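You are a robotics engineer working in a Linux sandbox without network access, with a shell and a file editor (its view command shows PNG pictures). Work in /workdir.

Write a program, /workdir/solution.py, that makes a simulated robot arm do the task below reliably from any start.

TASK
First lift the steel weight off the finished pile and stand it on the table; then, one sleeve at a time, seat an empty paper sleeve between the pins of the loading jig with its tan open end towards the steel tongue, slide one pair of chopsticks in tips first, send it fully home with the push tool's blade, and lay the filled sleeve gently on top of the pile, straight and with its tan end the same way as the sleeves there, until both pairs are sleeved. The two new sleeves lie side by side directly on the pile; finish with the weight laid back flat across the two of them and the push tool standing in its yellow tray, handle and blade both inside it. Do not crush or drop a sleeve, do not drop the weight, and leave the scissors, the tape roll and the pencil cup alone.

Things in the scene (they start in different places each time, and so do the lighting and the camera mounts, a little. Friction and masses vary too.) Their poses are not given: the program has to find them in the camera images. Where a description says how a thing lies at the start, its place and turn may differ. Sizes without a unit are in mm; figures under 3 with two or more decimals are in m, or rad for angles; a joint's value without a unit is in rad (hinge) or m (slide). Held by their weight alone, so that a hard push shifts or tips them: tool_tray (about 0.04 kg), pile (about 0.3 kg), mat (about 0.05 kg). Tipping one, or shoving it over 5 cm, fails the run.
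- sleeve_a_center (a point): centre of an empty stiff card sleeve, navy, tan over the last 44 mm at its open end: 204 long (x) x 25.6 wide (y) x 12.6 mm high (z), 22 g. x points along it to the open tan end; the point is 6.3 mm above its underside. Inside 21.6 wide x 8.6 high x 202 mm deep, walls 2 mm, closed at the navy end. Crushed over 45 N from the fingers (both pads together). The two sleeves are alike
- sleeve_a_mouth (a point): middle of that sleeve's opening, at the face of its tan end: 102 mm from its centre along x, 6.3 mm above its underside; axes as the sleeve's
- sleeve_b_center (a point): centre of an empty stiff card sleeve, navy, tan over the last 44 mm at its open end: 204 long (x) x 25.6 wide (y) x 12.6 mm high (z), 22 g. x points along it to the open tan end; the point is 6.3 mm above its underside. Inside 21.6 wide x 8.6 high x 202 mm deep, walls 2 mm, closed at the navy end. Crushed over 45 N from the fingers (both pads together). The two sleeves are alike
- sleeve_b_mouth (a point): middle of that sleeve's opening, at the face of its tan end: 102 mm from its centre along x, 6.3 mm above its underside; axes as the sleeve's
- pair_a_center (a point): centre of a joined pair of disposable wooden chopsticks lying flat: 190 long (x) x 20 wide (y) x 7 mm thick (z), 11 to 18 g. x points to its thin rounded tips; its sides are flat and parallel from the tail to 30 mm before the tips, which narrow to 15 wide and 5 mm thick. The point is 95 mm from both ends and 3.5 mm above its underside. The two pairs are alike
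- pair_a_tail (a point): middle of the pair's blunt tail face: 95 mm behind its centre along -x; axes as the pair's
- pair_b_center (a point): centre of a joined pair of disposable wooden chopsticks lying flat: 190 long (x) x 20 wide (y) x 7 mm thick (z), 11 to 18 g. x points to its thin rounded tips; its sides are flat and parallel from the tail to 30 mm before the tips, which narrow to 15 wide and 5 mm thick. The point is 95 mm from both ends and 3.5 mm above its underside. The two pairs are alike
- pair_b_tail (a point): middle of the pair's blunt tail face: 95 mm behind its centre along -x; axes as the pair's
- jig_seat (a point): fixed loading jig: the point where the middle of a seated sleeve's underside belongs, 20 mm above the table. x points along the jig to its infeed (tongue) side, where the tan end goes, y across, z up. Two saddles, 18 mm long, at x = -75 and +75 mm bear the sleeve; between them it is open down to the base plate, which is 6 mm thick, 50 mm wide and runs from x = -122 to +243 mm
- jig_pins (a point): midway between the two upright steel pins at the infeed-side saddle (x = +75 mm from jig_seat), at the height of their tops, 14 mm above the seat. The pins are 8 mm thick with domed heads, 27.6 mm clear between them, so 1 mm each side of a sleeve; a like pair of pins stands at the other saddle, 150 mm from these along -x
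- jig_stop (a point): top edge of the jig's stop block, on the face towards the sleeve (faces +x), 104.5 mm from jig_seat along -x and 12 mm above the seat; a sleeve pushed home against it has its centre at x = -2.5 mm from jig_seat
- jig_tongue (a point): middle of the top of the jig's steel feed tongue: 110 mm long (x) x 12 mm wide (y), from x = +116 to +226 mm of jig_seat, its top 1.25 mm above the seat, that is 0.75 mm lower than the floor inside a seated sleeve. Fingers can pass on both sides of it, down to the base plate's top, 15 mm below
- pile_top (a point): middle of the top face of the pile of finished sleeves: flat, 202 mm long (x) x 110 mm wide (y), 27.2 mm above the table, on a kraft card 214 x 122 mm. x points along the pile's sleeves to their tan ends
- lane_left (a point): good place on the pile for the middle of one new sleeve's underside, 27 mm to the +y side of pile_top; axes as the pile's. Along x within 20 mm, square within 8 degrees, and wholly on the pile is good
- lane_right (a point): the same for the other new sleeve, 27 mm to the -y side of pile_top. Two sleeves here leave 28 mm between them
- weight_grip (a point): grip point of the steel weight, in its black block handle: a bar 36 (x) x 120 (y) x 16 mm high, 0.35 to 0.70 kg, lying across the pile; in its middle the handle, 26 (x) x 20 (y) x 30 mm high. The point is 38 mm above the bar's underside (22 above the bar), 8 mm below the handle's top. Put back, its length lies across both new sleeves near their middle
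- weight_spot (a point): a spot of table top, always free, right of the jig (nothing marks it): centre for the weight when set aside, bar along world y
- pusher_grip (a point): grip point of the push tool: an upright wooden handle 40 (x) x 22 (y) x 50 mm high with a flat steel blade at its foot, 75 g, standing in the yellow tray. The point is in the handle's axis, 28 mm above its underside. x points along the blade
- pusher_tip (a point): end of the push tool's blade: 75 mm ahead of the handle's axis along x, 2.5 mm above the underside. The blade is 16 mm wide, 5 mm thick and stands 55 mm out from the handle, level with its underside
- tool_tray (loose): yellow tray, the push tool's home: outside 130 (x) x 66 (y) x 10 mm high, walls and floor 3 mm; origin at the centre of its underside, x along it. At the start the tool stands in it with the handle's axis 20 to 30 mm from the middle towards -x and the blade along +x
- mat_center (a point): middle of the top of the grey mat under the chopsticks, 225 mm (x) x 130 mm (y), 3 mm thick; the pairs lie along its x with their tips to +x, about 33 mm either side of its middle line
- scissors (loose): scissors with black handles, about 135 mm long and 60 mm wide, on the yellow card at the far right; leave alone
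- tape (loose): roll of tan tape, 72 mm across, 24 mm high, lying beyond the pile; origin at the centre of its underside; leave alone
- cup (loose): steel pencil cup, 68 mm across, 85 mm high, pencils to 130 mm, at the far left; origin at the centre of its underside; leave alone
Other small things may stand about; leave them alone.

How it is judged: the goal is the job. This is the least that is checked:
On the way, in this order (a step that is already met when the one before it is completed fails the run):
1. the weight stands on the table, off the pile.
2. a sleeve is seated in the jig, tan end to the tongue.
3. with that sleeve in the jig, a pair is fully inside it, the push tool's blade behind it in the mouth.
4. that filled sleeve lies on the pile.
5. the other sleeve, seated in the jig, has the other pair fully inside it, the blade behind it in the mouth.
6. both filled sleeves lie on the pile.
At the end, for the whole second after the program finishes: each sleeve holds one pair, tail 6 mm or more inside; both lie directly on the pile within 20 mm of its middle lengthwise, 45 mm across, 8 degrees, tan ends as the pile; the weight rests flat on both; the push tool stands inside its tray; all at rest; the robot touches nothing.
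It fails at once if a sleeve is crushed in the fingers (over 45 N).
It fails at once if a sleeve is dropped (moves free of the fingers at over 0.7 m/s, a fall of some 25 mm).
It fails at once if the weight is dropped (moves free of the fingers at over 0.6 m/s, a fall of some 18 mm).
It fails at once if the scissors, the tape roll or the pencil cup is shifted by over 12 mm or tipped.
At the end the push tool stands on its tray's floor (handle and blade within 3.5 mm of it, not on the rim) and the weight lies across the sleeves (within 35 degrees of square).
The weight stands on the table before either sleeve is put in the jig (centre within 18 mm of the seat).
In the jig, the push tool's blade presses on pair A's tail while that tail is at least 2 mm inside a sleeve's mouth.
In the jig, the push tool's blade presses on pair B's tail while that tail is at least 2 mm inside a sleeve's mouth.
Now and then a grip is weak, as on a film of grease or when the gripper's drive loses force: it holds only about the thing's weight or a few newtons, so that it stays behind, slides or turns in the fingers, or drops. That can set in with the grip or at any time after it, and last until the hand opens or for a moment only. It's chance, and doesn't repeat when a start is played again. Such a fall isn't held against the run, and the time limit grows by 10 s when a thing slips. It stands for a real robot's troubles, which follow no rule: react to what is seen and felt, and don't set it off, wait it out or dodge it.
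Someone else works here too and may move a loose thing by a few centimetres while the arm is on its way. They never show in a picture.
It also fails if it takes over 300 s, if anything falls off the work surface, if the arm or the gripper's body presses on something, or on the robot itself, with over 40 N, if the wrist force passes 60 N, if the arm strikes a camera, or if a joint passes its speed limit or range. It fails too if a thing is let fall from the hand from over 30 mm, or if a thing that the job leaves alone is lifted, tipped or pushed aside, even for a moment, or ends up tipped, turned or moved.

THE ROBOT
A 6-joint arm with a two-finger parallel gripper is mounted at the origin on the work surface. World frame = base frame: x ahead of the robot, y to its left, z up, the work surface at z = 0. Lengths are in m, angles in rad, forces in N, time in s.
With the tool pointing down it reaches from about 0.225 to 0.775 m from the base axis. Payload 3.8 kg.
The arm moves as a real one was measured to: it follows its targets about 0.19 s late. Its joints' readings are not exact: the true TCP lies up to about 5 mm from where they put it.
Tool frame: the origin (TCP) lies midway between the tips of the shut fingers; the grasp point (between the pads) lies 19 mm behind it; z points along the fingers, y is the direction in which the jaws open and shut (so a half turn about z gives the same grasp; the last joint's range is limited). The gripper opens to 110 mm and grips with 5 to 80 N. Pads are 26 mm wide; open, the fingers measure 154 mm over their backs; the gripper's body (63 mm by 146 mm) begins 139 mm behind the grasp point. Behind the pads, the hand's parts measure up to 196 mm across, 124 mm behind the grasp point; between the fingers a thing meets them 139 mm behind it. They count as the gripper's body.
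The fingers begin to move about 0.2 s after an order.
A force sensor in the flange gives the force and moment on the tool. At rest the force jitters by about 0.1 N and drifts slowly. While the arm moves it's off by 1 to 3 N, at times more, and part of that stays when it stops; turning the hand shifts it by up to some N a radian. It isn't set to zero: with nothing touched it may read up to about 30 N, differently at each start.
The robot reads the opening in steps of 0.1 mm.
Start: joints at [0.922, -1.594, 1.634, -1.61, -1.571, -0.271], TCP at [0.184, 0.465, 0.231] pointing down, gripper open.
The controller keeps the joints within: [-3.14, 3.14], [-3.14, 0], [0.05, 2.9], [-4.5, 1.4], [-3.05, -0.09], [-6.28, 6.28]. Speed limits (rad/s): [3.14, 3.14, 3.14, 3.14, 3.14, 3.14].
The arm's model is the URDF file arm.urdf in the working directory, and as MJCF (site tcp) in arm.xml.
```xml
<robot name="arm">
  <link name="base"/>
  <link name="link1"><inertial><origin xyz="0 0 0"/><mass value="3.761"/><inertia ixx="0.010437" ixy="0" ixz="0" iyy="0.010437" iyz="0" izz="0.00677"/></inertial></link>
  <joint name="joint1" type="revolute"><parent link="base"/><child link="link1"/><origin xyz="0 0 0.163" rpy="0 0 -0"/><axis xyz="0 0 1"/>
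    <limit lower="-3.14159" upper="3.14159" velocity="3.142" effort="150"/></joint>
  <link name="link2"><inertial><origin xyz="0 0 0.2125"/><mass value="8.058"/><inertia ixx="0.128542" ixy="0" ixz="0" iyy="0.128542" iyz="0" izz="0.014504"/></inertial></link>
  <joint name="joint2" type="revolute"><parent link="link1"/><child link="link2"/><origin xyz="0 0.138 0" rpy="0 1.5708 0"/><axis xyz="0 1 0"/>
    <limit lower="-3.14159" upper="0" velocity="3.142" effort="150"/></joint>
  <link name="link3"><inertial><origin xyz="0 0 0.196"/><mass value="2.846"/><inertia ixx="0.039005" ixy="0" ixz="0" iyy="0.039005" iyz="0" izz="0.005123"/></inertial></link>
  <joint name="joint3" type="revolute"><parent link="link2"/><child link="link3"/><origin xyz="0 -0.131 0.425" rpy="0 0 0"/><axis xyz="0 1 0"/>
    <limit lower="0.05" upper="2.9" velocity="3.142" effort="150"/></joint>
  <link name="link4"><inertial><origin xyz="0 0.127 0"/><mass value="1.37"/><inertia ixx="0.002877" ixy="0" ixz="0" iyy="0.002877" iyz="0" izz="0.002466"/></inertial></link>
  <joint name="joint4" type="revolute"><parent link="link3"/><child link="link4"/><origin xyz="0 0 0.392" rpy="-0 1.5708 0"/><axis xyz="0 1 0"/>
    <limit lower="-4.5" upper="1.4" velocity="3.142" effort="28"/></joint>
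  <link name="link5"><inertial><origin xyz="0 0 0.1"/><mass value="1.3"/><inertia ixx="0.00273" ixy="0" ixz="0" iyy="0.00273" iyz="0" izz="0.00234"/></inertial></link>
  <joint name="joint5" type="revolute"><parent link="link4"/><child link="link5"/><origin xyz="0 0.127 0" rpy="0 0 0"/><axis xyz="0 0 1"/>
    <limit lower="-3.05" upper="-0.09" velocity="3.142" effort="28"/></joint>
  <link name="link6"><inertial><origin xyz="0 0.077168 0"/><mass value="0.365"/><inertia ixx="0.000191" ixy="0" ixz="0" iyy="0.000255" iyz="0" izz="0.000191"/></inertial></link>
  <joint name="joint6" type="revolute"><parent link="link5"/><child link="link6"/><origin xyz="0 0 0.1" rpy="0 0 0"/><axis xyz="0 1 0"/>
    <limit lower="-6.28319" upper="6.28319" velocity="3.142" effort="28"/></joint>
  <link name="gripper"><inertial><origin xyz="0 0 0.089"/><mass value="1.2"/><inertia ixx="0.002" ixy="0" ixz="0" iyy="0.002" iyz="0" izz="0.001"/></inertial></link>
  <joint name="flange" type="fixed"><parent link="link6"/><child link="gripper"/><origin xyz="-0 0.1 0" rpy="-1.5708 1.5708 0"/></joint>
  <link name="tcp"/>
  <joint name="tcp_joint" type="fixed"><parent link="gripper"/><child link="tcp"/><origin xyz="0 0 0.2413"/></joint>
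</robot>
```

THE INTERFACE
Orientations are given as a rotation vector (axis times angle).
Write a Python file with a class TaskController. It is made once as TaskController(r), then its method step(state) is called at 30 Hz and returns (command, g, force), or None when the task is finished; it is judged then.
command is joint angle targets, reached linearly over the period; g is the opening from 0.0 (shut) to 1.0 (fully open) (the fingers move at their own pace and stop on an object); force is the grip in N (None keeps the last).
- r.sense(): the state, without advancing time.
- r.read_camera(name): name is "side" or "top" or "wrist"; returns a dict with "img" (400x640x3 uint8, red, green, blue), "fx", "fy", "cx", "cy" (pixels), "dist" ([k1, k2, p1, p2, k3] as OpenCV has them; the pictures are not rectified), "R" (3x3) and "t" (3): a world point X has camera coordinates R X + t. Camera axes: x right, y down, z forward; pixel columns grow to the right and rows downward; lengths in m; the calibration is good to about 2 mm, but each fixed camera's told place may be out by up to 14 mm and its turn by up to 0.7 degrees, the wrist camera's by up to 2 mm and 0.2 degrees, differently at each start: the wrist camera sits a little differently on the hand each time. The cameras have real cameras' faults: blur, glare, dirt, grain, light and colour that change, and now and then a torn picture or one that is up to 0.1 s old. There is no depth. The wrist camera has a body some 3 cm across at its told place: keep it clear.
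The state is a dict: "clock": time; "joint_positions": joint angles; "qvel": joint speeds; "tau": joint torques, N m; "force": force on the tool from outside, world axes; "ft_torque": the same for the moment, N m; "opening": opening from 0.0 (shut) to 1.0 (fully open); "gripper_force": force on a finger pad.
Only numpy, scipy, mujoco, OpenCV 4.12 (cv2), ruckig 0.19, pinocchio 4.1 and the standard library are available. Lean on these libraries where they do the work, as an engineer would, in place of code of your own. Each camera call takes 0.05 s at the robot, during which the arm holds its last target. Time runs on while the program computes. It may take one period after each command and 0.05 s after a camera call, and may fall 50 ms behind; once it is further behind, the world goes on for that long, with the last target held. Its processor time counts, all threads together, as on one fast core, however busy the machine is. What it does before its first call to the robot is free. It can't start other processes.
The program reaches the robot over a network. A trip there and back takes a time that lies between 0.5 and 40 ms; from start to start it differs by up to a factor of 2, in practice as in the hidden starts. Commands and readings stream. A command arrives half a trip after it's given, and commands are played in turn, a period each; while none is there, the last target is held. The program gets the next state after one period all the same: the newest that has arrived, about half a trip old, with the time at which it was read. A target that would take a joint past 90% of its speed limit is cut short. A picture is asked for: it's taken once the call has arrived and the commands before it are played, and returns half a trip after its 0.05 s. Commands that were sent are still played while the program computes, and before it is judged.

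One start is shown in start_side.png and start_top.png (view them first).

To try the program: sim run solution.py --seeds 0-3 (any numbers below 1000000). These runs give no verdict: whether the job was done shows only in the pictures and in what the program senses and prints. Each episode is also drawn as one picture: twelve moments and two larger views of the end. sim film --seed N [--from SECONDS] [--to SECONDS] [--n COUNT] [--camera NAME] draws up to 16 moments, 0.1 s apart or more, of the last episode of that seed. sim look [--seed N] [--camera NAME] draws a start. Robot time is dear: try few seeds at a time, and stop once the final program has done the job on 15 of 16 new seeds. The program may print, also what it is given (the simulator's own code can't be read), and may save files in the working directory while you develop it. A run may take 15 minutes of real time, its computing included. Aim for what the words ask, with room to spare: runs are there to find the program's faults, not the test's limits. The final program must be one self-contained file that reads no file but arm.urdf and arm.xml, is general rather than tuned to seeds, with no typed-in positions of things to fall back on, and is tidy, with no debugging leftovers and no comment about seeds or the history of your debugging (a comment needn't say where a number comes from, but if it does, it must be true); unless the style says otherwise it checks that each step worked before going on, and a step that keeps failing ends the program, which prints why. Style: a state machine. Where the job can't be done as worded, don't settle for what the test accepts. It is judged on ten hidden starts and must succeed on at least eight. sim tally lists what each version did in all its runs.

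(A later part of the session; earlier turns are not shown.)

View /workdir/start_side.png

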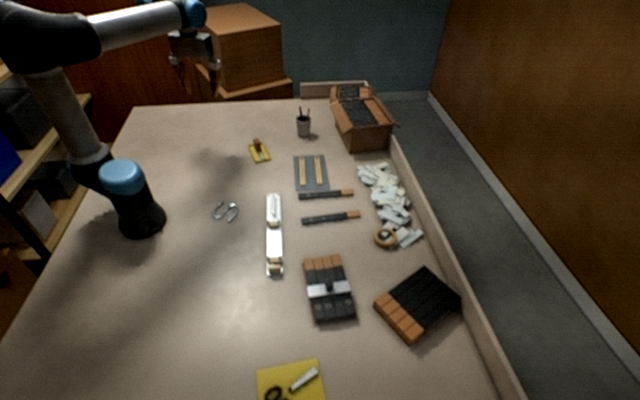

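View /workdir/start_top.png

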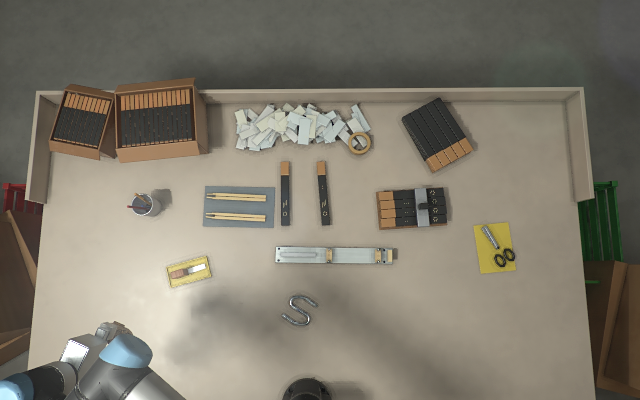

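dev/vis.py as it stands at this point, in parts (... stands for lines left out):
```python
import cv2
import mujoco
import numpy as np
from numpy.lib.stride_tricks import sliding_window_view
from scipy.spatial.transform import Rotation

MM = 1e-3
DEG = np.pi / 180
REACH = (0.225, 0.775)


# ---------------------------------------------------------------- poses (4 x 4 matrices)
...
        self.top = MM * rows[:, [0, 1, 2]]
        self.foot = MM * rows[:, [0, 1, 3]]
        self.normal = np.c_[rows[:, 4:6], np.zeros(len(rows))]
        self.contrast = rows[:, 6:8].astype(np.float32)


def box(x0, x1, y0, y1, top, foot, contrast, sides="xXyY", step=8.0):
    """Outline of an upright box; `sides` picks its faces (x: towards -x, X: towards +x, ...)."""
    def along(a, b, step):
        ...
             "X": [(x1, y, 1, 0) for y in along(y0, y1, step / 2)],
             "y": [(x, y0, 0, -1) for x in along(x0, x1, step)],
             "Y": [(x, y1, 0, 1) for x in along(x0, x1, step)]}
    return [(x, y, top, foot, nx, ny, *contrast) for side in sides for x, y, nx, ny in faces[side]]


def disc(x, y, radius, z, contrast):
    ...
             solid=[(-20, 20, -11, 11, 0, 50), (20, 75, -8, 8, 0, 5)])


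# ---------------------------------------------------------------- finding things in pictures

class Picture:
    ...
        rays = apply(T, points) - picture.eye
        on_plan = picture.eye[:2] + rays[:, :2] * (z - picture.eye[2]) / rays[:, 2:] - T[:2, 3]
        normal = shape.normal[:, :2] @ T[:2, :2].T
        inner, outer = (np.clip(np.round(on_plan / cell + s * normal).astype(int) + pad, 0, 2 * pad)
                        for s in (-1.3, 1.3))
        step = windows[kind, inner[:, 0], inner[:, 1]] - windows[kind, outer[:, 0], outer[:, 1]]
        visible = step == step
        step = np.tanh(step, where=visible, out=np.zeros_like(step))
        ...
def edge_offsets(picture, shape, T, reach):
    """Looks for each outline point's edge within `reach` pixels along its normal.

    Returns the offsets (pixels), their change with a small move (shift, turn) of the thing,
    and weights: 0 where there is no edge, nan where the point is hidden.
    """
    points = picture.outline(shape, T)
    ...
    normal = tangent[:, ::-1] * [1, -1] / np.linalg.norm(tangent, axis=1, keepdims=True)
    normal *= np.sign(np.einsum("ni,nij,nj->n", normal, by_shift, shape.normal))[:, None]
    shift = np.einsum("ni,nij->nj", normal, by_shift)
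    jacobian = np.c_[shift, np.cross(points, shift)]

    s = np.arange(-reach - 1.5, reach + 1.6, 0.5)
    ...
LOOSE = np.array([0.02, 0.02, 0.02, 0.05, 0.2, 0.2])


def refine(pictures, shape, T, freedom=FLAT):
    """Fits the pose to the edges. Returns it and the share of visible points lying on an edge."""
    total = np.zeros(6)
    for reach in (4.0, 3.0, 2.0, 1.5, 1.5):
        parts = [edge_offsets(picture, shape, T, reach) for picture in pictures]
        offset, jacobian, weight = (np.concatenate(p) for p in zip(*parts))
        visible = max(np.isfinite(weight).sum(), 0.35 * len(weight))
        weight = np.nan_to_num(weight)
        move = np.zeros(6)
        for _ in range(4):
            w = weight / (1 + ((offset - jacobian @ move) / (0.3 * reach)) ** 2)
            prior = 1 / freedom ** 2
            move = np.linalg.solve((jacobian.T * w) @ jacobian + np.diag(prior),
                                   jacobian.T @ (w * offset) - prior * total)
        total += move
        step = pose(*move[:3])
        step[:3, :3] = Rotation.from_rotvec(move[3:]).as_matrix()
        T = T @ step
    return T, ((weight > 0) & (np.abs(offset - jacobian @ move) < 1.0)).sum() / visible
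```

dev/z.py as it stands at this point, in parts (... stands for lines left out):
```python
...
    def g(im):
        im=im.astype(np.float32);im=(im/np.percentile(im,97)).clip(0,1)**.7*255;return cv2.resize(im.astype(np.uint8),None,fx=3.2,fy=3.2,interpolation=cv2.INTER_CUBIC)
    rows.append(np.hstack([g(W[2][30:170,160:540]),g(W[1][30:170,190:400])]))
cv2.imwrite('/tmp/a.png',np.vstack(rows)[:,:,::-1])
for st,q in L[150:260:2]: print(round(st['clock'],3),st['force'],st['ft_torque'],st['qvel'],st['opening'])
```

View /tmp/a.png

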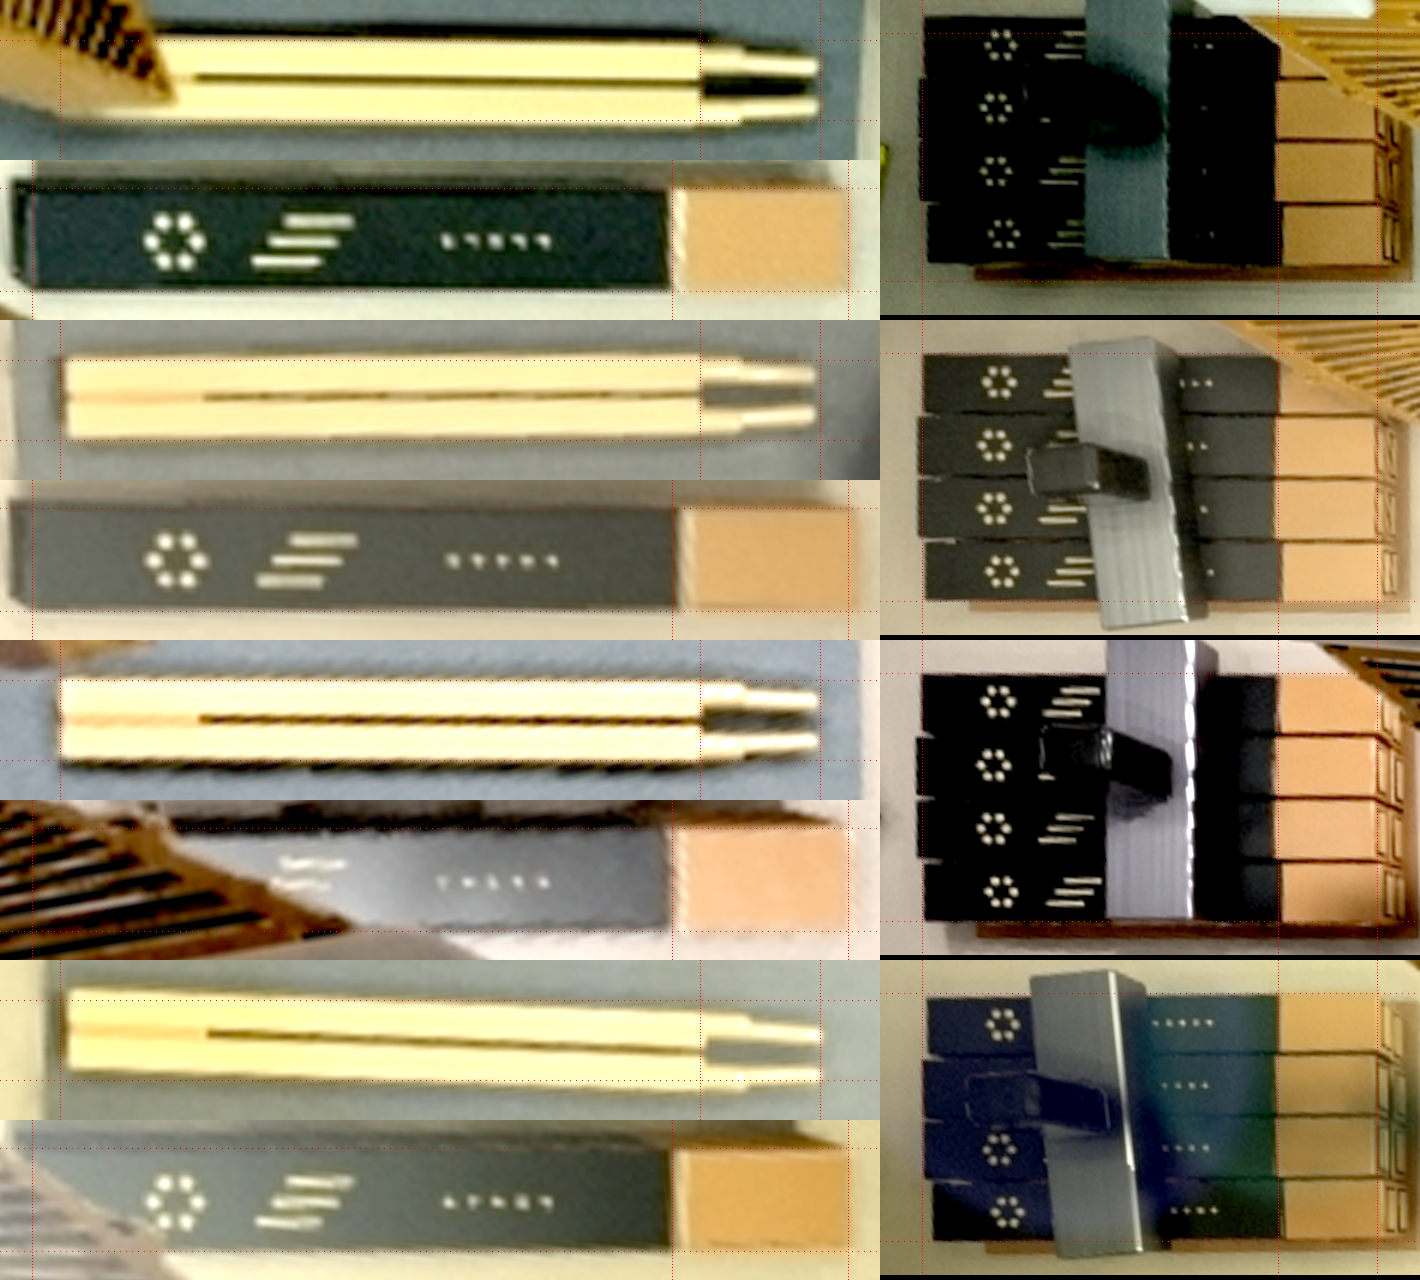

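```bash
cd /workdir; python3 - <<'E'
s=open('dev/vis.py').read()
s=s.replace('''import cv2
import mujoco
import numpy as np
''','''"""Sleeves two pairs of chopsticks: a state machine over camera fits and guarded moves.

The top camera says roughly where things are. Each is then measured with the wrist camera from
just above it, and again in the fingers, so that the errors of the arm and of the camera's mount
cancel. Heights are found by touch. Lengths are in m unless written with MM.
"""
from dataclasses import dataclass
from enum import Enum, auto

import cv2
import mujoco
import numpy as np
import ruckig
''')
s=s.replace("REACH = (0.225, 0.775)\n","PERIOD = 1 / 30\nREACH = (0.225, 0.775)\nFULL_OPENING = 110 * MM\n")
s=s.replace('''        self.contrast = rows[:, 6:8].astype(np.float32)
''','''        self.contrast = rows[:, 6:8].astype(np.float32)
        self.half_width = MM * rows[:, 8]
        self.group = np.repeat(np.eye(len(outlines)), [len(outline) for outline in outlines], axis=0)
''')
s=s.replace('''    return [(x, y, top, foot, nx, ny, *contrast) for side in sides for x, y, nx, ny in faces[side]]
''','''    return [(x, y, top, foot, nx, ny, *contrast, (x1 - x0 if nx else y1 - y0) / 2)
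            for side in sides for x, y, nx, ny in faces[side]]
''')
a=s.index('def disc(');b=s.index('# ---------------------------------------------------------------- finding')
s=s[:a]+'''def discs(centres, radius, z, contrast, points):
    """Outlines of small round marks."""
    directions = [(np.cos(a), np.sin(a)) for a in np.arange(points) * 2 * np.pi / points]
    return [(x + radius * c, y + radius * s, z, z, c, s, *contrast, radius)
            for x, y in centres for c, s in directions]


SLEEVE_SOLID = [(-102, 102, -12.8, 12.8, 0, 12.6)]
SLEEVE = Shape("sleeve",
               box(-102, 58, -12.8, 12.8, 12.6, 0, DARK, "xyY", step=6),
               box(58, 102, -12.8, 12.8, 12.6, 0, WARM, "XyY"),
               box(58, 102, -12.8, 12.8, 12.6, 12.6, WOOD, "x"),
               solid=SLEEVE_SOLID)
# On the pile a sleeve's outline is dark on dark, but its print stands out.
SLEEVE_PRINT = Shape("sleeve's print",
                     discs([(-66.3 + 6 * np.cos(a), 6 * np.sin(a)) for a in np.arange(6) * np.pi / 3],
                           1.6, 12.6, LIGHT, 4),
                     discs([(x, 0) for x in (1.5, 8, 14.5, 21, 27.5)], 1.2, 12.6, LIGHT, 4),
                     box(-39, -22, -6.2, -3.8, 12.6, 12.6, LIGHT, "y", step=4)
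                     + box(-47, -30, 3.8, 6.2, 12.6, 12.6, LIGHT, "Y", step=4),
                     box(58, 102, -12.8, 12.8, 12.6, 12.6, WOOD, "x"),
                     solid=SLEEVE_SOLID)
PAIR = Shape("pair",
             box(-95, 65, -10, 10, 7, 3.5, WOOD, "xyY", step=5),
             box(77, 95, -7.5, 7.5, 3.5, 3.5, WOOD, "yY", step=5),
             box(65, 95, -2.5, 2.5, 7, 7, np.negative(WOOD), "x"),
             solid=[(-95, 95, -10, 10, 0, 7)])
JIG = Shape("jig",
            box(-60, 60, -25, 25, 6, 6, STEEL, "yY") + box(90, 243, -25, 25, 6, 6, STEEL, "XyY"),
            box(66, 84, -11, 11, 20, 6, WARM, "xX", step=8)
            + box(-84, -66, -11, 11, 20, 6, WARM, "xX", step=8),
            box(-116.5, -104.5, -18, 18, 32, 6, WARM, step=8),
            discs([(x, y) for x in (-95.5, 234.5) for y in (-18, 18)], 3.3, 7, DARK, 12))
PILE = Shape("pile",
             box(-101, 57, -55, 55, 27.2, 27.2, DARK, "xyY", step=14),
             box(57, 101, -55, 55, 27.2, 27.2, WARM, "yY"),
             box(57, 107, -55, 55, 1, 1, WARM, "X", step=20),
             box(57, 101, -55, 55, 27.2, 27.2, WOOD, "x", step=12))
WEIGHT_ON_PILE, WEIGHT_ON_TABLE = (
    Shape("weight",
          box(-18, 18, 14, 55, 16, 16, bar, "xX", step=10) + box(-18, 18, -55, -14, 16, 16, bar, "xX", step=10),
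          box(-18, 18, -60, 60, 16, 16, STEEL, "yY"),
          box(-13, 13, -10, 10, 46, 16, DARK, "xyY", step=4),
          solid=[(-18, 18, -60, 60, 0, 16), (-13, 13, -10, 10, 16, 46)])
    for bar in (LIGHT, STEEL))
TRAY = Shape("tray", box(-65, 65, -33, 33, 10, 0, (0.0, 2.5)))
TOOL = Shape("push tool",
             box(-20, 20, -11, 11, 50, 0, DARK, step=5),
             box(30, 75, -8, 8, 5, 5, (0.0, -3.0), "XyY", step=4),
             solid=[(-20, 20, -11, 11, 0, 50), (20, 75, -8, 8, 0, 5)])


'''+s[b:]
s=s.replace('''        inner, outer = (np.clip(np.round(on_plan / cell + s * normal).astype(int) + pad, 0, 2 * pad)
                        for s in (-1.3, 1.3))
''','''        inner, outer = (np.clip(np.round(on_plan / cell + s * normal).astype(int) + pad, 0, 2 * pad)
                        for s in (-np.minimum(1.3, shape.half_width[:, None] / cell), 1.3))
''')
s=s.replace("jacobian = np.c_[shift, np.cross(points, shift)]","jacobian = np.c_[shift, np.cross(points, shift), shape.group]")
s=s.replace('''    Returns the offsets (pixels), their change with a small move (shift, turn) of the thing,
    and weights: 0 where there is no edge, nan where the point is hidden.''','''    Returns the offsets (pixels); their change with a small move of the thing (shift, turn) and
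    with the blur that swells each outline; and weights: 0 without an edge, nan where hidden.''')
a=s.index('def refine(')
s=s[:a]+'''def refine(pictures, shape, T, freedom=FLAT):
    """Fits the pose to the edges. Returns it and the share of visible points lying on an edge."""
    prior = 1 / np.r_[freedom, np.full(shape.group.shape[1], 0.5)] ** 2
    total = np.zeros(len(prior))
    for reach in (4.0, 3.0, 2.0, 2.0):
        parts = [edge_offsets(picture, shape, T, reach) for picture in pictures]
        offset, jacobian, weight = (np.concatenate(p) for p in zip(*parts))
        visible = max(np.isfinite(weight).sum(), 0.35 * len(weight))
        weight = np.nan_to_num(weight)
        move = np.zeros(len(prior))
        for scale in reach * np.array([1.0, 0.5, 0.3, 0.3]):
            w = weight / (1 + ((offset - jacobian @ move) / scale) ** 2)
            move = np.linalg.solve((jacobian.T * w) @ jacobian + np.diag(prior),
                                   jacobian.T @ (w * offset) - prior * total)
        total[:6] += move[:6]
        step = pose(*move[:3])
        step[:3, :3] = Rotation.from_rotvec(move[3:6]).as_matrix()
        T = T @ step
    return T, ((weight > 0) & (np.abs(offset - jacobian @ move) < 1.0)).sum() / visible
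'''
open('dev/vis.py','w').write(s)
E
cat > dev/ctl.py <<'E'


def free_spot(picture, wish, keep_off):
    """The pose nearest to `wish` (xy) where the picture shows only bare table all round."""
    cell, half = 4 * MM, 70
    origin = wish - cell * half
    plan, seen = picture.plan(origin, (2 * half + 1,) * 2, cell, 0.0)
    steps = cv2.morphologyEx(plan, cv2.MORPH_GRADIENT, np.ones((3, 3), np.uint8))
    bare = seen & (steps[..., 0] < 0.2) & (steps[..., 1] < 0.12)
    room = cell * cv2.distanceTransform(np.pad(bare, 1).astype(np.uint8), cv2.DIST_L2, 5)[1:-1, 1:-1]
    x, y = np.meshgrid(*(o + cell * np.arange(2 * half + 1) for o in origin), indexing="ij")
    good = (room > 85 * MM) & (np.hypot(x, y) > REACH[0] + 0.1) & ~keep_off(x, y)
    if not good.any():
        return None
    i = np.unravel_index(np.where(good, np.hypot(x - wish[0], y - wish[1]), np.inf).argmin(), x.shape)
    return np.array([x[i], y[i]])


def near(T, radius):
    """Test for `search`: within radius of a pose."""
    return lambda x, y: np.hypot(x - T[0, 3], y - T[1, 3]) < radius


# ---------------------------------------------------------------- the arm

class StepFailed(Exception):
    """A step didn't work; the message says how."""


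class Arm:
    """Moves of the downward-pointing hand. Each is a generator that yields once per period.

    A hand pose is a level pose at the TCP whose x is the tool's x; the camera sits on its -x side.
    """
    POINT_DOWN = np.diag([1.0, -1.0, -1.0])

    def __init__(self):
        self.model = mujoco.MjModel.from_xml_path("arm.xml")
        self.data = mujoco.MjData(self.model)
        self.planner = ruckig.Ruckig(4)
        self.state = None
        self.joints = None   # joint targets
        self.target = None   # the same as x, y, z, yaw
        self.gap = FULL_OPENING
        self.grip_force = 20.0
        self.held_width = None

    def update(self, state):
        self.state = state
        self.hand = self.forward(state["joint_positions"])
        if self.joints is None:
            self.joints = np.array(state["joint_positions"])
            self.target = np.r_[self.hand[:3, 3], yaw_of(self.hand)]

    def command(self):
        return self.joints.copy(), self.gap / FULL_OPENING, self.grip_force

    @property
    def opening(self):
        return self.state["opening"] * FULL_OPENING

    def forward(self, joints):
        self.data.qpos[:] = joints
        mujoco.mj_kinematics(self.model, self.data)
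        T = pose(*self.data.site_xpos[0])
        T[:3, :3] = self.data.site_xmat[0].reshape(3, 3) @ self.POINT_DOWN
        return T

    def aim(self, target):
        """Sets the joint targets for a hand pose (x, y, z, yaw) close to the last."""
        self.target = np.array(target)
        goal, jacobian = pose(*target), np.zeros((6, 6))
        for _ in range(3):
            T = self.forward(self.joints)
            turn = Rotation.from_matrix(goal[:3, :3] @ T[:3, :3].T).as_rotvec()
            mujoco.mj_comPos(self.model, self.data)
            mujoco.mj_jacSite(self.model, self.data, jacobian[:3], jacobian[3:], 0)
            self.joints += np.linalg.solve(jacobian, np.r_[goal[:3, 3] - T[:3, 3], turn])

    def tick(self):
        yield
        if self.held_width and self.opening < self.held_width - 4 * MM:
            raise StepFailed("it slipped out of the fingers")

    def wait(self, seconds):
        for _ in range(round(seconds / PERIOD)):
            yield from self.tick()

    def settle(self):
        """Waits until the arm has caught up with its target."""
        for _ in range(30):
            error = between(pose(*self.target), self.hand)
            if np.linalg.norm(error[:3, 3]) < 0.15 * MM and abs(yaw_of(error)) < 0.06 * DEG:
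                break
            yield from self.tick()
        yield from self.wait(0.1)

    def rest_force(self):
        """The force reading, averaged with the arm at rest."""
        yield from self.settle()
        forces = []
        for _ in range(4):
            yield from self.tick()
            forces.append(self.state["force"])
        return np.mean(forces, axis=0)

    def path(self, T, speed):
        """Targets along a straight line to pose T, turning the shorter way the last joint allows."""
        if not REACH[0] < np.hypot(T[0, 3], T[1, 3]) < REACH[1]:
            raise StepFailed("it is out of reach")
        turn = wrap(yaw_of(T) - self.target[3])
        swing = wrap(np.arctan2(T[1, 3], T[0, 3]) - np.arctan2(self.target[1], self.target[0]))
        if abs(self.joints[5] + swing - turn) > 5.8:
            turn -= 2 * np.pi * np.sign(turn)
        request, line = ruckig.InputParameter(4), ruckig.Trajectory(4)
        request.current_position = self.target
        request.target_position = [*T[:3, 3], self.target[3] + turn]
        request.max_velocity = [speed] * 3 + [1.7]
        request.max_acceleration = [0.9] * 3 + [4.0]
        request.max_jerk = [8.0] * 3 + [30.0]
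        request.synchronization = ruckig.Synchronization.Phase
        self.planner.calculate(request, line)
        return [line.at_time(min(t, line.duration))[0]
                for t in np.arange(PERIOD, line.duration + PERIOD, PERIOD)]

    def move(self, T, speed=0.3):
        for target in self.path(T, speed):
            self.aim(target)
            yield from self.tick()

    def rise(self, z, speed=0.2):
        if z > self.target[2]:
            yield from self.move(level(pose(*self.target), z), speed)

    def travel(self, T, height, speed=0.3):
        """To pose T, crossing over at no less than the given height."""
        if np.linalg.norm(T[:2, 3] - self.target[:2]) > 15 * MM or \
                abs(wrap(yaw_of(T) - self.target[3])) > 10 * DEG:
            yield from self.rise(height)
            yield from self.move(level(T, max(height, T[2, 3])), speed)
        yield from self.move(T, speed)

    def guarded(self, T, speed, limit, zero):
        """Moves towards pose T until the force against the move exceeds `limit`.

        Returns the hand's position at the contact, where it then stays, or None if there was none.
        """
        direction = T[:3, 3] - self.target[:3]
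        direction /= max(np.linalg.norm(direction), 1e-9)
        targets = self.path(T, speed)
        for target in targets + targets[-1:] * 6:
            self.aim(target)
            yield from self.tick()
            if (zero - self.state["force"]) @ direction > limit:
                self.aim([*self.hand[:3, 3], self.target[3]])
                return self.target[:3].copy()
        return None

    def touch_down(self, z, above=3 * MM, below=6 * MM):
        """Lowers the hand onto something expected at hand height z. Returns the height found."""
        here = pose(*self.target)
        zero = yield from self.rest_force()
        contact = None
        if self.target[2] > z + above:
            contact = yield from self.guarded(level(here, z + above), 0.05, 5.0, zero)
        if contact is not None:
            yield from self.move(level(here, contact[2] + 3 * MM))
        zero = yield from self.rest_force()
        contact = yield from self.guarded(level(here, z - below), 0.006, 1.5, zero)
        if contact is None:
            raise StepFailed("nothing was felt where it should have touched down")
        return contact[2]

    def set_fingers(self, gap, force=None):
        """Moves the fingers and waits until they have stopped."""
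        self.held_width = None
        self.gap, self.grip_force = gap, force or self.grip_force
        yield from self.wait(0.3)
        openings = []
        while len(openings) < 4 or (np.ptp(openings[-4:]) > 0.15 * MM and len(openings) < 90):
            openings.append(self.opening)
            yield from self.tick()


# ---------------------------------------------------------------- the job

MAT_TOP = 3 * MM
TRAY_FLOOR = 3 * MM
SEAT = 20 * MM
TONGUE_TOP = SEAT + 1.25 * MM
PILE_TOP = 27.2 * MM
SLEEVE_HEIGHT = 12.6 * MM
SLEEVE_HALF = 102 * MM
SLEEVE_HOME = -2.5 * MM      # centre of a sleeve lying against the jig's stop
BORE_MIDDLE = SEAT + 6.3 * MM
PAIR_HALF = 95 * MM
BLADE_TIP = 75 * MM
LANES = (27 * MM, -27 * MM)
CLEAR = 46 * MM              # above the jig, the pile with its new sleeves and the tape roll
MAX_FAILURES = 4             # of any one step


@dataclass(frozen=True)
class Grip:
    """How a kind of thing is held."""
    shapes: tuple     # the ways it may look
    hand: np.ndarray  # the hand's pose in the thing's frame
    ledge: float      # height on the thing at which the lowered fingertips come to rest
    top: float
    width: float
    force: float


SLEEVE_GRIP = Grip((SLEEVE,), pose(z=1.5 * MM), 0.0, SLEEVE_HEIGHT, 25.6 * MM, 14.0)
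PAIR_GRIP = Grip((PAIR,), pose(-7 * MM, 0, 0.8 * MM, np.pi), 0.0, 7 * MM, 20 * MM, 30.0)
TOOL_GRIP = Grip((TOOL,), pose(4 * MM, 0, 9 * MM, np.pi), 0.0, 50 * MM, 22 * MM, 50.0)
WEIGHT_GRIP = Grip((WEIGHT_ON_PILE, WEIGHT_ON_TABLE), pose(z=18 * MM), 16 * MM, 46 * MM, 20 * MM, 70.0)


@dataclass
class Thing:
    name: str
    grip: Grip
    pose: np.ndarray   # where it was last seen or put; z is the height of its underside over the table


class State(Enum):
    SURVEY = auto()
    LIFT_WEIGHT = auto()
    PARK_WEIGHT = auto()
    MEASURE_JIG = auto()
    PICK_SLEEVE = auto()
    SEAT_SLEEVE = auto()
    PICK_PAIR = auto()
    INSERT_PAIR = auto()
    PICK_TOOL = auto()
    PUSH_HOME = auto()
    RETURN_TOOL = auto()
    UNLOAD_SLEEVE = auto()
    STACK_SLEEVE = auto()
    FETCH_WEIGHT = auto()
    REPLACE_WEIGHT = auto()
    RETREAT = auto()
    DONE = auto()


# Where the job resumes when a state fails, if not with that state itself.
RESUME = {State.PARK_WEIGHT: State.LIFT_WEIGHT,
          State.SEAT_SLEEVE: State.PICK_SLEEVE,
          State.INSERT_PAIR: State.PICK_PAIR,
          State.PUSH_HOME: State.PICK_TOOL,
          State.RETURN_TOOL: State.PICK_TOOL,
          State.STACK_SLEEVE: State.UNLOAD_SLEEVE,
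          State.REPLACE_WEIGHT: State.FETCH_WEIGHT}


class TaskController:
    """Each state is a generator method of the same name, which returns the next state."""

    def __init__(self, r):
        self.robot = r
        self.arm = Arm()
        self.machine = self.run()
        self.floor = 0.0        # the hand's height reading with its fingertips on the table
        self.jaw_offset = 0.0   # how far to the side the camera sees the middle of the jaws
        self.held = None        # the thing in the fingers,
        self.in_hand = None     # and its pose in the hand's frame
        self.stacked = []

    def step(self, state):
        self.arm.update(state)
        try:
            next(self.machine)
        except StopIteration:
            return None
        return self.arm.command()

    def run(self):
        state, failures = State.SURVEY, dict.fromkeys(State, 0)
        while state is not State.DONE:
            self.say(state.name)
            try:
                state = yield from getattr(self, state.name.lower())()
            except StepFailed as failure:
                failures[state] += 1
                self.say(f"{state.name} failed: {failure}")
                return

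    def say(self, text):
        print(f"{self.arm.state['clock']:6.1f} s  {text}")

    # ------------------------------------------------------------ seeing

    def photograph(self, camera):
        return Picture([self.robot.read_camera(camera) for _ in range(3)])

    def look(self):
        """A wrist picture, taken at rest, with the hand masked and heights counted from the table."""
        yield from self.arm.settle()
        picture = self.photograph("wrist")
        picture.t = picture.t + picture.R[:, 2] * self.floor
        picture.eye[2] -= self.floor
        hand, inner = self.hand, self.arm.opening / MM / 2
        for side in (-1, 1):
            for outline in ([(0, 0), (2, 0), (0, 112), (30, 100), (36, 112)], [(4, 122), (48, 122), (48, 135)]):
                points = [(x, side * (inner + y), z) for x in (-13, 13) for y, z in outline]
                picture.hide(apply(hand, MM * np.array(points)))
        picture.hidden[283:] = 1  # the gripper's body
        return picture

    @property
    def hand(self):
        return pose(z=-self.floor) @ self.arm.hand

    def find(self, picture, shapes, guess, span=45 * MM, turn=20 * DEG, freedom=FLAT, avoid=()):
        """The pose of the best-matching shape near the guess, or None if none matches well."""
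        matches = [(*search(picture, shape, guess, span, turn, avoid=avoid), shape) for shape in shapes]
        T, score, shape = max(matches, key=lambda match: match[1])
        T, support = refine([picture], shape, T, freedom)
        self.note(picture, shape, T, score, support)
        return T if score > 0.35 and support > 0.5 else None

    def note(self, *a):
        pass

    def hide_held(self, picture):
        if self.held:
            for solid in self.held.grip.shapes[0].solid:
                picture.hide(apply(self.hand @ self.in_hand, solid))

    def measure_held(self, picture):
        """Updates the held thing's pose in the hand; it must be lying level there."""
        T = self.find(picture, self.held.grip.shapes, self.hand @ self.in_hand, 12 * MM, 2 * DEG, HELD)
        if T is None:
            raise StepFailed(f"the {self.held.name} can't be seen lying in the fingers")
        seen = between(self.hand, T)
        self.note("held", seen, tilt_of(seen))
        if tilt_of(seen) > 4 * DEG:
            raise StepFailed(f"the {self.held.name} has turned in the fingers")
        self.in_hand = level(seen, self.in_hand[2, 3])

    # ------------------------------------------------------------ handling

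    def to_arm(self, hand):
        return pose(z=self.floor) @ hand

    def clearance(self, goal, radius):
        """Height at which a body of this radius clears everything on the hand's way to the goal."""
        start = self.arm.target[:2]
        way = np.linspace(start, goal[:2, 3], 30)
        tops = [thing.pose[2, 3] + thing.grip.top + 10 * MM for thing in (self.weight, self.tool)
                if thing is not self.held
                and np.linalg.norm(way - thing.pose[:2, 3], axis=1).min() < radius + 45 * MM]
        return max([CLEAR, *tops])

    def go(self, hand):
        """Takes the empty hand to a pose."""
        yield from self.arm.travel(self.to_arm(hand), self.floor + self.clearance(hand, 75 * MM) + 5 * MM)

    def carry(self, T, height=None, speed=0.25):
        """Takes the held thing to pose T, with its underside at the given height on the way."""
        hand = T @ np.linalg.inv(self.in_hand)
        if height is None:
            height = self.clearance(hand, SLEEVE_HALF)
        yield from self.arm.travel(self.to_arm(hand), self.floor + height - self.in_hand[2, 3], speed)

    def grip_pose(self, thing):
        return level(thing.pose) @ thing.grip.hand @ pose(y=-self.jaw_offset)

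    def approach(self, thing):
        """Hovers over the thing, following it until it is seen where it is expected."""
        grip = thing.grip
        self.arm.gap = 75 * MM
        for _ in range(4):
            hover = level(self.grip_pose(thing), thing.pose[2, 3] + grip.top + 22 * MM)
            yield from self.go(hover)
            picture = yield from self.look()
            T = self.find(picture, grip.shapes, thing.pose)
            if T is None:
                raise StepFailed(f"the {thing.name} can't be found")
            change, thing.pose = between(thing.pose, T), level(T, thing.pose[2, 3])
            if abs(change[1, 3]) < 5 * MM and abs(change[0, 3]) < 15 * MM and abs(yaw_of(change)) < 4 * DEG:
                return
        raise StepFailed(f"the {thing.name} is seen somewhere else each time")

    def pick(self, thing, lift, touch=True):
        """Grips the thing and raises its underside to the height `lift`."""
        arm, grip = self.arm, thing.grip
        yield from self.approach(thing)
        hand = self.grip_pose(thing)
        arm.gap = grip.width + 18 * MM
        yield from arm.move(self.to_arm(level(hand, thing.pose[2, 3] + grip.top + 12 * MM)))
        while arm.opening > arm.gap + 5 * MM:
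            yield from arm.tick()
        if touch:
            ledge = thing.pose[2, 3] + grip.ledge
            floor = (yield from arm.touch_down(self.floor + ledge, above=4 * MM, below=8 * MM)) - ledge
            self.note("floor", floor)
            if abs(floor - self.floor) > 6 * MM:
                raise StepFailed(f"the fingers landed on something beside the {thing.name}")
            self.floor = floor
            yield from arm.move(self.to_arm(hand))
        else:
            zero = yield from arm.rest_force()
            if (yield from arm.guarded(self.to_arm(hand), 0.05, 5.0, zero)) is not None:
                raise StepFailed(f"the fingers landed on the {thing.name}")
        yield from arm.set_fingers(0.0, grip.force)
        self.note("grip", arm.opening, arm.state["gripper_force"])
        if abs(arm.opening - grip.width) > 2.5 * MM:
            raise StepFailed(f"the fingers closed to {arm.opening / MM:.1f} mm, not on the {thing.name}")
        self.held, arm.held_width = thing, grip.width
        self.in_hand = between(hand, level(thing.pose))
        yield from arm.rise(self.floor + lift - self.in_hand[2, 3], 0.1)

    def lower(self, z):
        """Lowers the held thing onto a surface at height z. Returns how much higher it touched."""
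        expected = self.floor + z - self.in_hand[2, 3]
        early = (yield from self.arm.touch_down(expected)) - expected
        self.note("early", early)
        return early

    def release(self, z):
        """Lets go of the thing, which rests at height z, and rises clear of it."""
        thing, self.held = self.held, None
        thing.pose = level(self.hand @ self.in_hand, z)
        yield from self.arm.set_fingers(thing.grip.width + 14 * MM)
        yield from self.arm.rise(self.floor + z + thing.grip.top + 20 * MM)
        self.arm.gap = 75 * MM

    def find_pile(self):
        """Looks at the pile from its tan end, over whatever is held."""
        view = self.pile @ pose(55 * MM)
        if self.held:
            yield from self.carry(level(view, 55 * MM))
        else:
            yield from self.go(level(view, 0.1))
        picture = yield from self.look()
        self.hide_held(picture)
        T = self.find(picture, [PILE], self.pile)
        if T is None:
            raise StepFailed("the pile can't be found")
        self.pile = level(T, 0.0)
        return picture

    # ------------------------------------------------------------ the states

    def survey(self):
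        yield
        picture = self.photograph("top")

        def spot(shape, z, heading, avoid=()):
            middle = pose(np.mean(REACH), 0, z, heading)
            T, _ = search(picture, shape, middle, (0.22, 0.6), 25 * DEG, 4 * MM, avoid)
            T, score = search(picture, shape, T, 8 * MM, 4 * DEG)
            self.note(picture, shape, T, score, 1)
            if score < 0.4:
                raise StepFailed(f"the {shape.name} can't be found")
            return T

        def two(shape, z, heading):
            first = spot(shape, z, heading)
            return [first, spot(shape, z, heading, [near(first, 30 * MM)])]

        self.jig = spot(JIG, 0.0, 90 * DEG)
        self.pile = spot(PILE, 0.0, 90 * DEG)
        self.tray = spot(TRAY, 0.0, -90 * DEG)
        self.sleeves = [Thing("sleeve", SLEEVE_GRIP, T) for T in two(SLEEVE, 0.0, 0.0)]
        self.pairs = [Thing("pair", PAIR_GRIP, T) for T in two(PAIR, MAT_TOP, 90 * DEG)]
        self.weight = Thing("weight", WEIGHT_GRIP, self.pile @ pose(z=PILE_TOP))
        self.tool = Thing("push tool", TOOL_GRIP, self.tray @ pose(-25 * MM, 0, TRAY_FLOOR))
        place = free_spot(picture, (self.jig @ pose(-0.22, 0.03))[:2, 3], near(self.jig, 0.2))
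        if place is None:
            raise StepFailed("there is no free place for the weight")
        self.parking = pose(*place, 0.0, yaw_of(self.pile))
        return State.LIFT_WEIGHT

    def lift_weight(self):
        yield from self.pick(self.weight, CLEAR)
        return State.PARK_WEIGHT

    def park_weight(self):
        yield from self.carry(level(self.parking, 10 * MM), CLEAR, 0.2)
        yield from self.lower(0.0)
        yield from self.release(0.0)
        yield from self.approach(self.weight)
        return State.MEASURE_JIG

    def measure_jig(self):
        self.arm.gap = FULL_OPENING
        pictures = []
        for x in (0.0, 160 * MM, 20 * MM):
            yield from self.go(self.jig @ pose(x, 0, CLEAR + 5 * MM))
            pictures.append((yield from self.look()))
            T = self.find(pictures[-1], [JIG], self.jig, 35 * MM, 4 * DEG)
            if T is None:
                raise StepFailed("the jig can't be found")
            self.jig = level(T, 0.0)
        T, support = refine(pictures[1:], JIG, self.jig)
        self.note(pictures[-1], JIG, T, 1, support)
        self.jig = level(T, 0.0)
        return State.PICK_SLEEVE

    def pick_sleeve(self):
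        self.sleeve = self.sleeves.pop()
        yield from self.pick(self.sleeve, CLEAR)
        self.measure_held((yield from self.look()))
        self.jaw_offset = self.in_hand[1, 3]
        return State.SEAT_SLEEVE

    def seat_sleeve(self):
        seat = self.jig @ pose(0.5 * MM)
        yield from self.carry(level(seat, 40 * MM))
        self.measure_held((yield from self.look()))
        yield from self.carry(level(seat, 38 * MM))
        yield from self.lower(SEAT)
        yield from self.release(SEAT)
        self.seated_view = yield from self.look()
        T = self.find(self.seated_view, [SLEEVE], self.sleeve.pose, 10 * MM, 3 * DEG)
        self.note("seated", between(self.jig, T))
        self.sleeve.pose = level(T, SEAT)
        return State.PICK_PAIR

    def pick_pair(self):
        self.pair = self.pairs.pop()
        yield from self.pick(self.pair, 25 * MM)
        self.measure_held((yield from self.look()))
        return State.INSERT_PAIR

    def insert_pair(self):
        arm = self.arm

        def tips_at(depth, z):
            return level(self.sleeve.pose @ pose(SLEEVE_HALF - depth + PAIR_HALF, yaw=np.pi), z)

        yield from self.carry(tips_at(-6 * MM, TONGUE_TOP + 8 * MM))
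        picture = yield from self.look()
        self.measure_held(picture)
        T, support = refine([picture], SLEEVE, self.sleeve.pose)
        self.note(picture, SLEEVE, T, 1, support)
        self.note("mouth one", between(self.sleeve.pose, T @ pose(SLEEVE_HALF)))
        T, support = refine([picture, self.seated_view], SLEEVE, self.sleeve.pose)
        self.note("mouth two", between(self.sleeve.pose, T @ pose(SLEEVE_HALF)))
        self.sleeve.pose = level(T, SEAT)
        yield from self.carry(tips_at(-6 * MM, TONGUE_TOP + 5 * MM))
        self.floor += yield from self.lower(TONGUE_TOP)
        z = BORE_MIDDLE - 3.5 * MM
        yield from self.carry(tips_at(-6 * MM, z))
        zero = yield from arm.rest_force()
        goal = self.to_arm(tips_at(84 * MM, z) @ np.linalg.inv(self.in_hand))
        contact = yield from arm.guarded(goal, 0.025, 4.0, zero)
        if contact is not None:
            raise StepFailed("jam")
        yield from self.release(TONGUE_TOP)
        picture = yield from self.look()
        picture.hide(apply(self.sleeve.pose, SLEEVE.solid[0]))
        T = self.find(picture, [PAIR], self.pair.pose, 12 * MM, 2 * DEG)
        return State.PICK_TOOL

    def pick_tool(self):
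        yield from self.pick(self.tool, 20 * MM, touch=False)
        self.measure_held((yield from self.look()))
        return State.PUSH_HOME

    def push_home(self):
        arm = self.arm
        axis = self.jig @ pose(y=between(self.jig, self.sleeve.pose @ pose(SLEEVE_HALF))[1, 3])

        def blade_at(x, z):
            return axis @ pose(x + BLADE_TIP, 0, z, np.pi)

        def hand_for(x, z):
            return self.to_arm(blade_at(x, z) @ np.linalg.inv(self.in_hand))

        tail = between(self.jig, self.pair.pose @ pose(-PAIR_HALF))[0, 3]
        yield from self.carry(blade_at(tail + 7 * MM, TONGUE_TOP + 9 * MM), TONGUE_TOP + 12 * MM)
        self.measure_held((yield from self.look()))
        self.in_hand[2, 3] -= yield from self.lower(TONGUE_TOP)
        z = BORE_MIDDLE - 2.5 * MM
        yield from arm.move(hand_for(tail + 7 * MM, z))
        zero = yield from arm.rest_force()
        contact = yield from arm.guarded(hand_for(107 * MM, z), 0.04, 6.0, zero)
        zero = yield from arm.rest_force()
        contact = yield from arm.guarded(hand_for(82 * MM, z), 0.008, 3.0, zero)
        self.note("pushed", between(self.jig, self.hand @ self.in_hand @ pose(BLADE_TIP)), contact)
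        yield from arm.move(hand_for(125 * MM, z), 0.1)
        self.sleeve.pose = axis @ pose(SLEEVE_HOME, 0, SEAT)
        return State.RETURN_TOOL

    def return_tool(self):
        home = pose(-27 * MM, 0, 25 * MM)
        yield from self.carry(self.tray @ home, TONGUE_TOP + 12 * MM)
        picture = yield from self.look()
        self.measure_held(picture)
        self.hide_held(picture)
        T = self.find(picture, [TRAY], self.tray)
        self.tray = level(T, 0.0)
        yield from self.carry(self.tray @ home, 25 * MM)
        yield from self.lower(TRAY_FLOOR)
        yield from self.release(TRAY_FLOOR)
        yield from self.approach(self.tool)
        return State.UNLOAD_SLEEVE

    def unload_sleeve(self):
        yield from self.pick(self.sleeve, CLEAR, touch=False)
        self.measure_held((yield from self.look()))
        return State.STACK_SLEEVE

    def stack_sleeve(self):
        picture = yield from self.find_pile()
        self.measure_held(picture)
        yield from self.carry(self.pile @ pose(0, LANES[len(self.stacked)], PILE_TOP + 10 * MM))
        yield from self.lower(PILE_TOP)
        yield from self.release(PILE_TOP)
        picture = yield from self.look()
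        self.find(picture, [SLEEVE_PRINT], self.sleeve.pose, 8 * MM, 3 * DEG)
        self.stacked.append(self.sleeve)
        return State.PICK_SLEEVE if self.sleeves else State.FETCH_WEIGHT

    def fetch_weight(self):
        yield from self.pick(self.weight, 55 * MM)
        return State.REPLACE_WEIGHT

    def replace_weight(self):
        top = PILE_TOP + SLEEVE_HEIGHT
        yield from self.find_pile()
        yield from self.carry(level(self.pile, top + 10 * MM), 55 * MM, 0.2)
        yield from self.lower(top)
        yield from self.release(top)
        yield from self.approach(self.weight)
        return State.RETREAT

    def retreat(self):
        yield from self.arm.rise(0.18)
        yield from self.arm.settle()
        return State.DONE
E
cat >> dev/vis.py <<'E'
E
sed -i 's/^LOOSE = .*/HELD = np.array([0.02, 0.02, 0.002, 0.001, 0.1, 0.05])\n&/' dev/vis.py
cat dev/vis.py dev/ctl.py > solution.py
cat > dev/wrap.py <<'E'
import numpy as np, pickle, os, sys, time, traceback
np.set_printoptions(precision=2,suppress=True,linewidth=200)
exec(compile(open('/workdir/solution.py').read(),'solution.py','exec'))
Base=TaskController
def fmt(a):
    if isinstance(a,np.ndarray) and a.shape==(4,4): return '[%.1f %.1f %.1f | %.2f p%.2f]'%(*(a[:3,3]*1e3),yaw_of(a)/DEG,np.arcsin(a[2,0])/DEG)
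    if isinstance(a,float): return '%.4f'%a
    return str(a)
class TaskController(Base):
    def __init__(s,r):
        super().__init__(r); s.f=None; s.rows=[]; s.last=None
    def put(s,*rec):
        pickle.dump(rec,s.f); s.f.flush()
    def note(s,*a):
        t=s.arm.state['clock']
        if isinstance(a[0],Picture):
            p=a[0]
            if p is not s.last:
                s.last=p; s.put('pic',t,{k:v for k,v in p.__dict__.items() if k!='linear'},s.hand,s.arm.opening)
            s.put('fit',t,a[1].name,a[2],p.project(apply(a[2],p.outline(a[1],a[2]))),a[3],a[4])
            s.put('txt',t,'   see %s %s %.2f %.2f'%(a[1].name,fmt(a[2]),a[3],a[4]))
        else: s.put('txt',t,'   '+' '.join(map(fmt,a)))
    def say(s,x):
        s.put('txt',s.arm.state['clock'],x)
        if not x.isupper(): super().say(x)
    def step(s,st):
        if s.f is None:
            name='data/r_%d_%d.pkl'%(abs(int(st['force'][0]*1e4)),int(time.time())%100000);print('log',name);s.f=open(name,'wb')
        try: c=super().step(st)
        except Exception: traceback.print_exc(file=sys.stdout); c=None
        a=s.arm;s.rows.append(np.r_[st['clock'],a.hand[:3,3],yaw_of(a.hand),a.target,st['force'],st['ft_torque'],a.opening,st['gripper_force']])
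        if len(s.rows)>=10 or c is None: s.put('rows',np.array(s.rows)); s.rows=[]
        return c
E
cat > dev/show.py <<'E'
import pickle,sys,cv2,numpy as np
def load(f):
    f=open(f,'rb');R=[]
    while 1:
        try:R.append(pickle.load(f))
        except Exception:return R
def rows(R): return np.vstack([r[1] for r in R if r[0]=='rows'])
if __name__=='__main__':
    R=load(sys.argv[1]);cmd=sys.argv[2] if len(sys.argv)>2 else 'txt'
    t0,t1=(float(sys.argv[3]),float(sys.argv[4])) if len(sys.argv)>4 else (0,999)
    if cmd=='txt':
        for r in R:
            if r[0]=='txt' and t0<=r[1]<=t1: print('%6.1f %s'%r[1:])
    if cmd=='rows':
        A=rows(R);k=int(sys.argv[5]) if len(sys.argv)>5 else 1;A=A[(A[:,0]>=t0)&(A[:,0]<=t1)];z=A[0,9:15]
        for a in A[::k]: print('%.2f p %.1f %.1f %.2f tg %.1f %.1f %.2f F %5.1f %5.1f %5.1f M %5.2f %5.2f %5.2f o %.1f g %.1f'%(a[0],*a[1:4]*1e3,*a[5:8]*1e3,*(a[9:15]-z),a[15]*1e3,a[16]))
    if cmd=='pics':
        I=[];cur=None;sc=float(sys.argv[5]) if len(sys.argv)>5 else 1.5
        for r in R:
            if r[0]=='pic':
                cur=None
                if t0<=r[1]<=t1:
                    im=r[2]['image'];im=((im/max(np.percentile(im,97),1)).clip(0,1)**.8*255).astype(np.uint8)[:,:,::-1]
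                    cur=cv2.resize(im,None,fx=sc,fy=sc,interpolation=cv2.INTER_CUBIC);I.append(cur);n=0
                    cv2.putText(cur,'%.1f'%r[1],(int(205*sc),int(10*sc)),0,.5,(255,0,0),1)
            if r[0]=='fit' and cur is not None:
                for u in r[4]: cv2.circle(cur,tuple(np.round(((u+.5)*sc-.5)*16).astype(int)),12,(0,0,255),-1,cv2.LINE_AA,4)
                n+=1;cv2.putText(cur,'%s %.2f %.2f'%(r[2],r[5],r[6]),(int(205*sc),int(10*sc)+15*n),0,.45,(255,0,0),1)
        I=[i[:int(292*sc),int(200*sc):int(440*sc)] for i in I];w=max(1,int(2000/(240*sc)));w=min(w,len(I))
        while len(I)%w: I.append(I[0]*0)
        cv2.imwrite('/tmp/a.png',np.vstack([np.hstack(I[i:i+w]) for i in range(0,len(I),w)]))
E
time sim run dev/wrap.py --seeds 0; python3 dev/show.py $(ls -t data/r_*|head -1)
```

```text
seed 0: ran (47.62 s, 1.24 s of it while the program computed)
  peaks (forces smoothed over 0.04 s; joint_speed as a share of its limit): {'wrist_N': 7.12, 'joint_speed': 0.68}
  printed:
    log data/r_40978_23743.pkl
      46.3 s  PICK_PAIR failed: the fingers closed to 17.3 mm, not on the pair
seed 0 drawn, picture: /workdir/pics/film_6_0.png
1 run
   0.0 SURVEY
   0.0    see jig [464.0 -74.0 0.0 | 84.64 p0.00] 0.76 1.00
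   0.0    see pile [596.0 -240.0 0.0 | 92.24 p0.00] 0.64 1.00
   0.0    see tray [460.0 270.0 0.0 | -90.00 p0.00] 0.67 1.00
   0.0    see sleeve [668.0 -88.0 0.0 | -2.00 p0.00] 0.70 1.00
   0.0    see sleeve [664.0 -6.0 0.0 | -6.33 p0.00] 0.44 1.00
   0.0    see pair [630.0 312.0 3.0 | 94.17 p0.00] 0.86 1.00
   0.0    see pair [566.0 316.0 3.0 | 90.00 p0.00] 0.85 1.00
   0.0 LIFT_WEIGHT
   4.9    see weight [584.8 -235.4 27.2 | 86.26 p-0.00] 0.80 0.92
   6.0    see weight [585.2 -235.5 27.2 | 86.34 p-0.00] 0.77 0.83
   8.9    floor 0.0036
   9.6    grip 0.0176 70.0052
  10.0 PARK_WEIGHT
  15.6    early -0.0009
  17.4    see weight [412.9 -291.2 -0.0 | 92.12 p-0.00] 0.65 0.75
  17.4 MEASURE_JIG
  19.6    see jig [457.3 -76.7 -0.0 | 85.83 p0.00] 0.80 0.88
  21.3    see jig [457.6 -77.3 -0.1 | 85.74 p0.01] 0.80 0.98
  22.9    see jig [457.3 -76.8 0.0 | 85.70 p0.00] 0.79 0.97
  22.9    see jig [457.4 -77.0 -0.1 | 85.68 p0.01] 1.00 0.98
  22.9 PICK_SLEEVE
  25.5    see sleeve [656.1 -5.8 -0.0 | -6.32 p-0.00] 0.76 0.95
  28.8    floor 0.0037
  29.4    grip 0.0234 14.9258
  30.6    see sleeve [656.0 -5.3 45.8 | -6.32 p-0.27] 0.81 1.00
  30.6    held [-0.1 0.5 -1.6 | 0.00 p-0.27] 0.0047
  30.6 SEAT_SLEEVE
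  33.0    see sleeve [457.4 -76.4 40.5 | 85.74 p0.17] 0.76 0.89
  33.0    held [-0.0 0.6 -1.1 | 0.06 p0.17] 0.0030
  35.9    early -0.0014
  37.5    see sleeve [457.6 -79.7 20.1 | 85.48 p0.00] 0.67 0.81
  37.5    seated [-2.7 -0.4 20.1 | -0.20 p0.00]
  37.5 PICK_PAIR
  41.6    see pair [555.7 315.2 3.0 | 90.59 p0.00] 0.80 0.94
  42.6    see pair [555.7 314.0 3.0 | 90.55 p-0.00] 0.86 0.99
  45.7    floor 0.0035
  46.3    grip 0.0173 29.9999
  46.3 PICK_PAIR failed: the fingers closed to 17.3 mm, not on the pair

real	0m40.762s
user	0m0.023s
sys	0m0.008s
```

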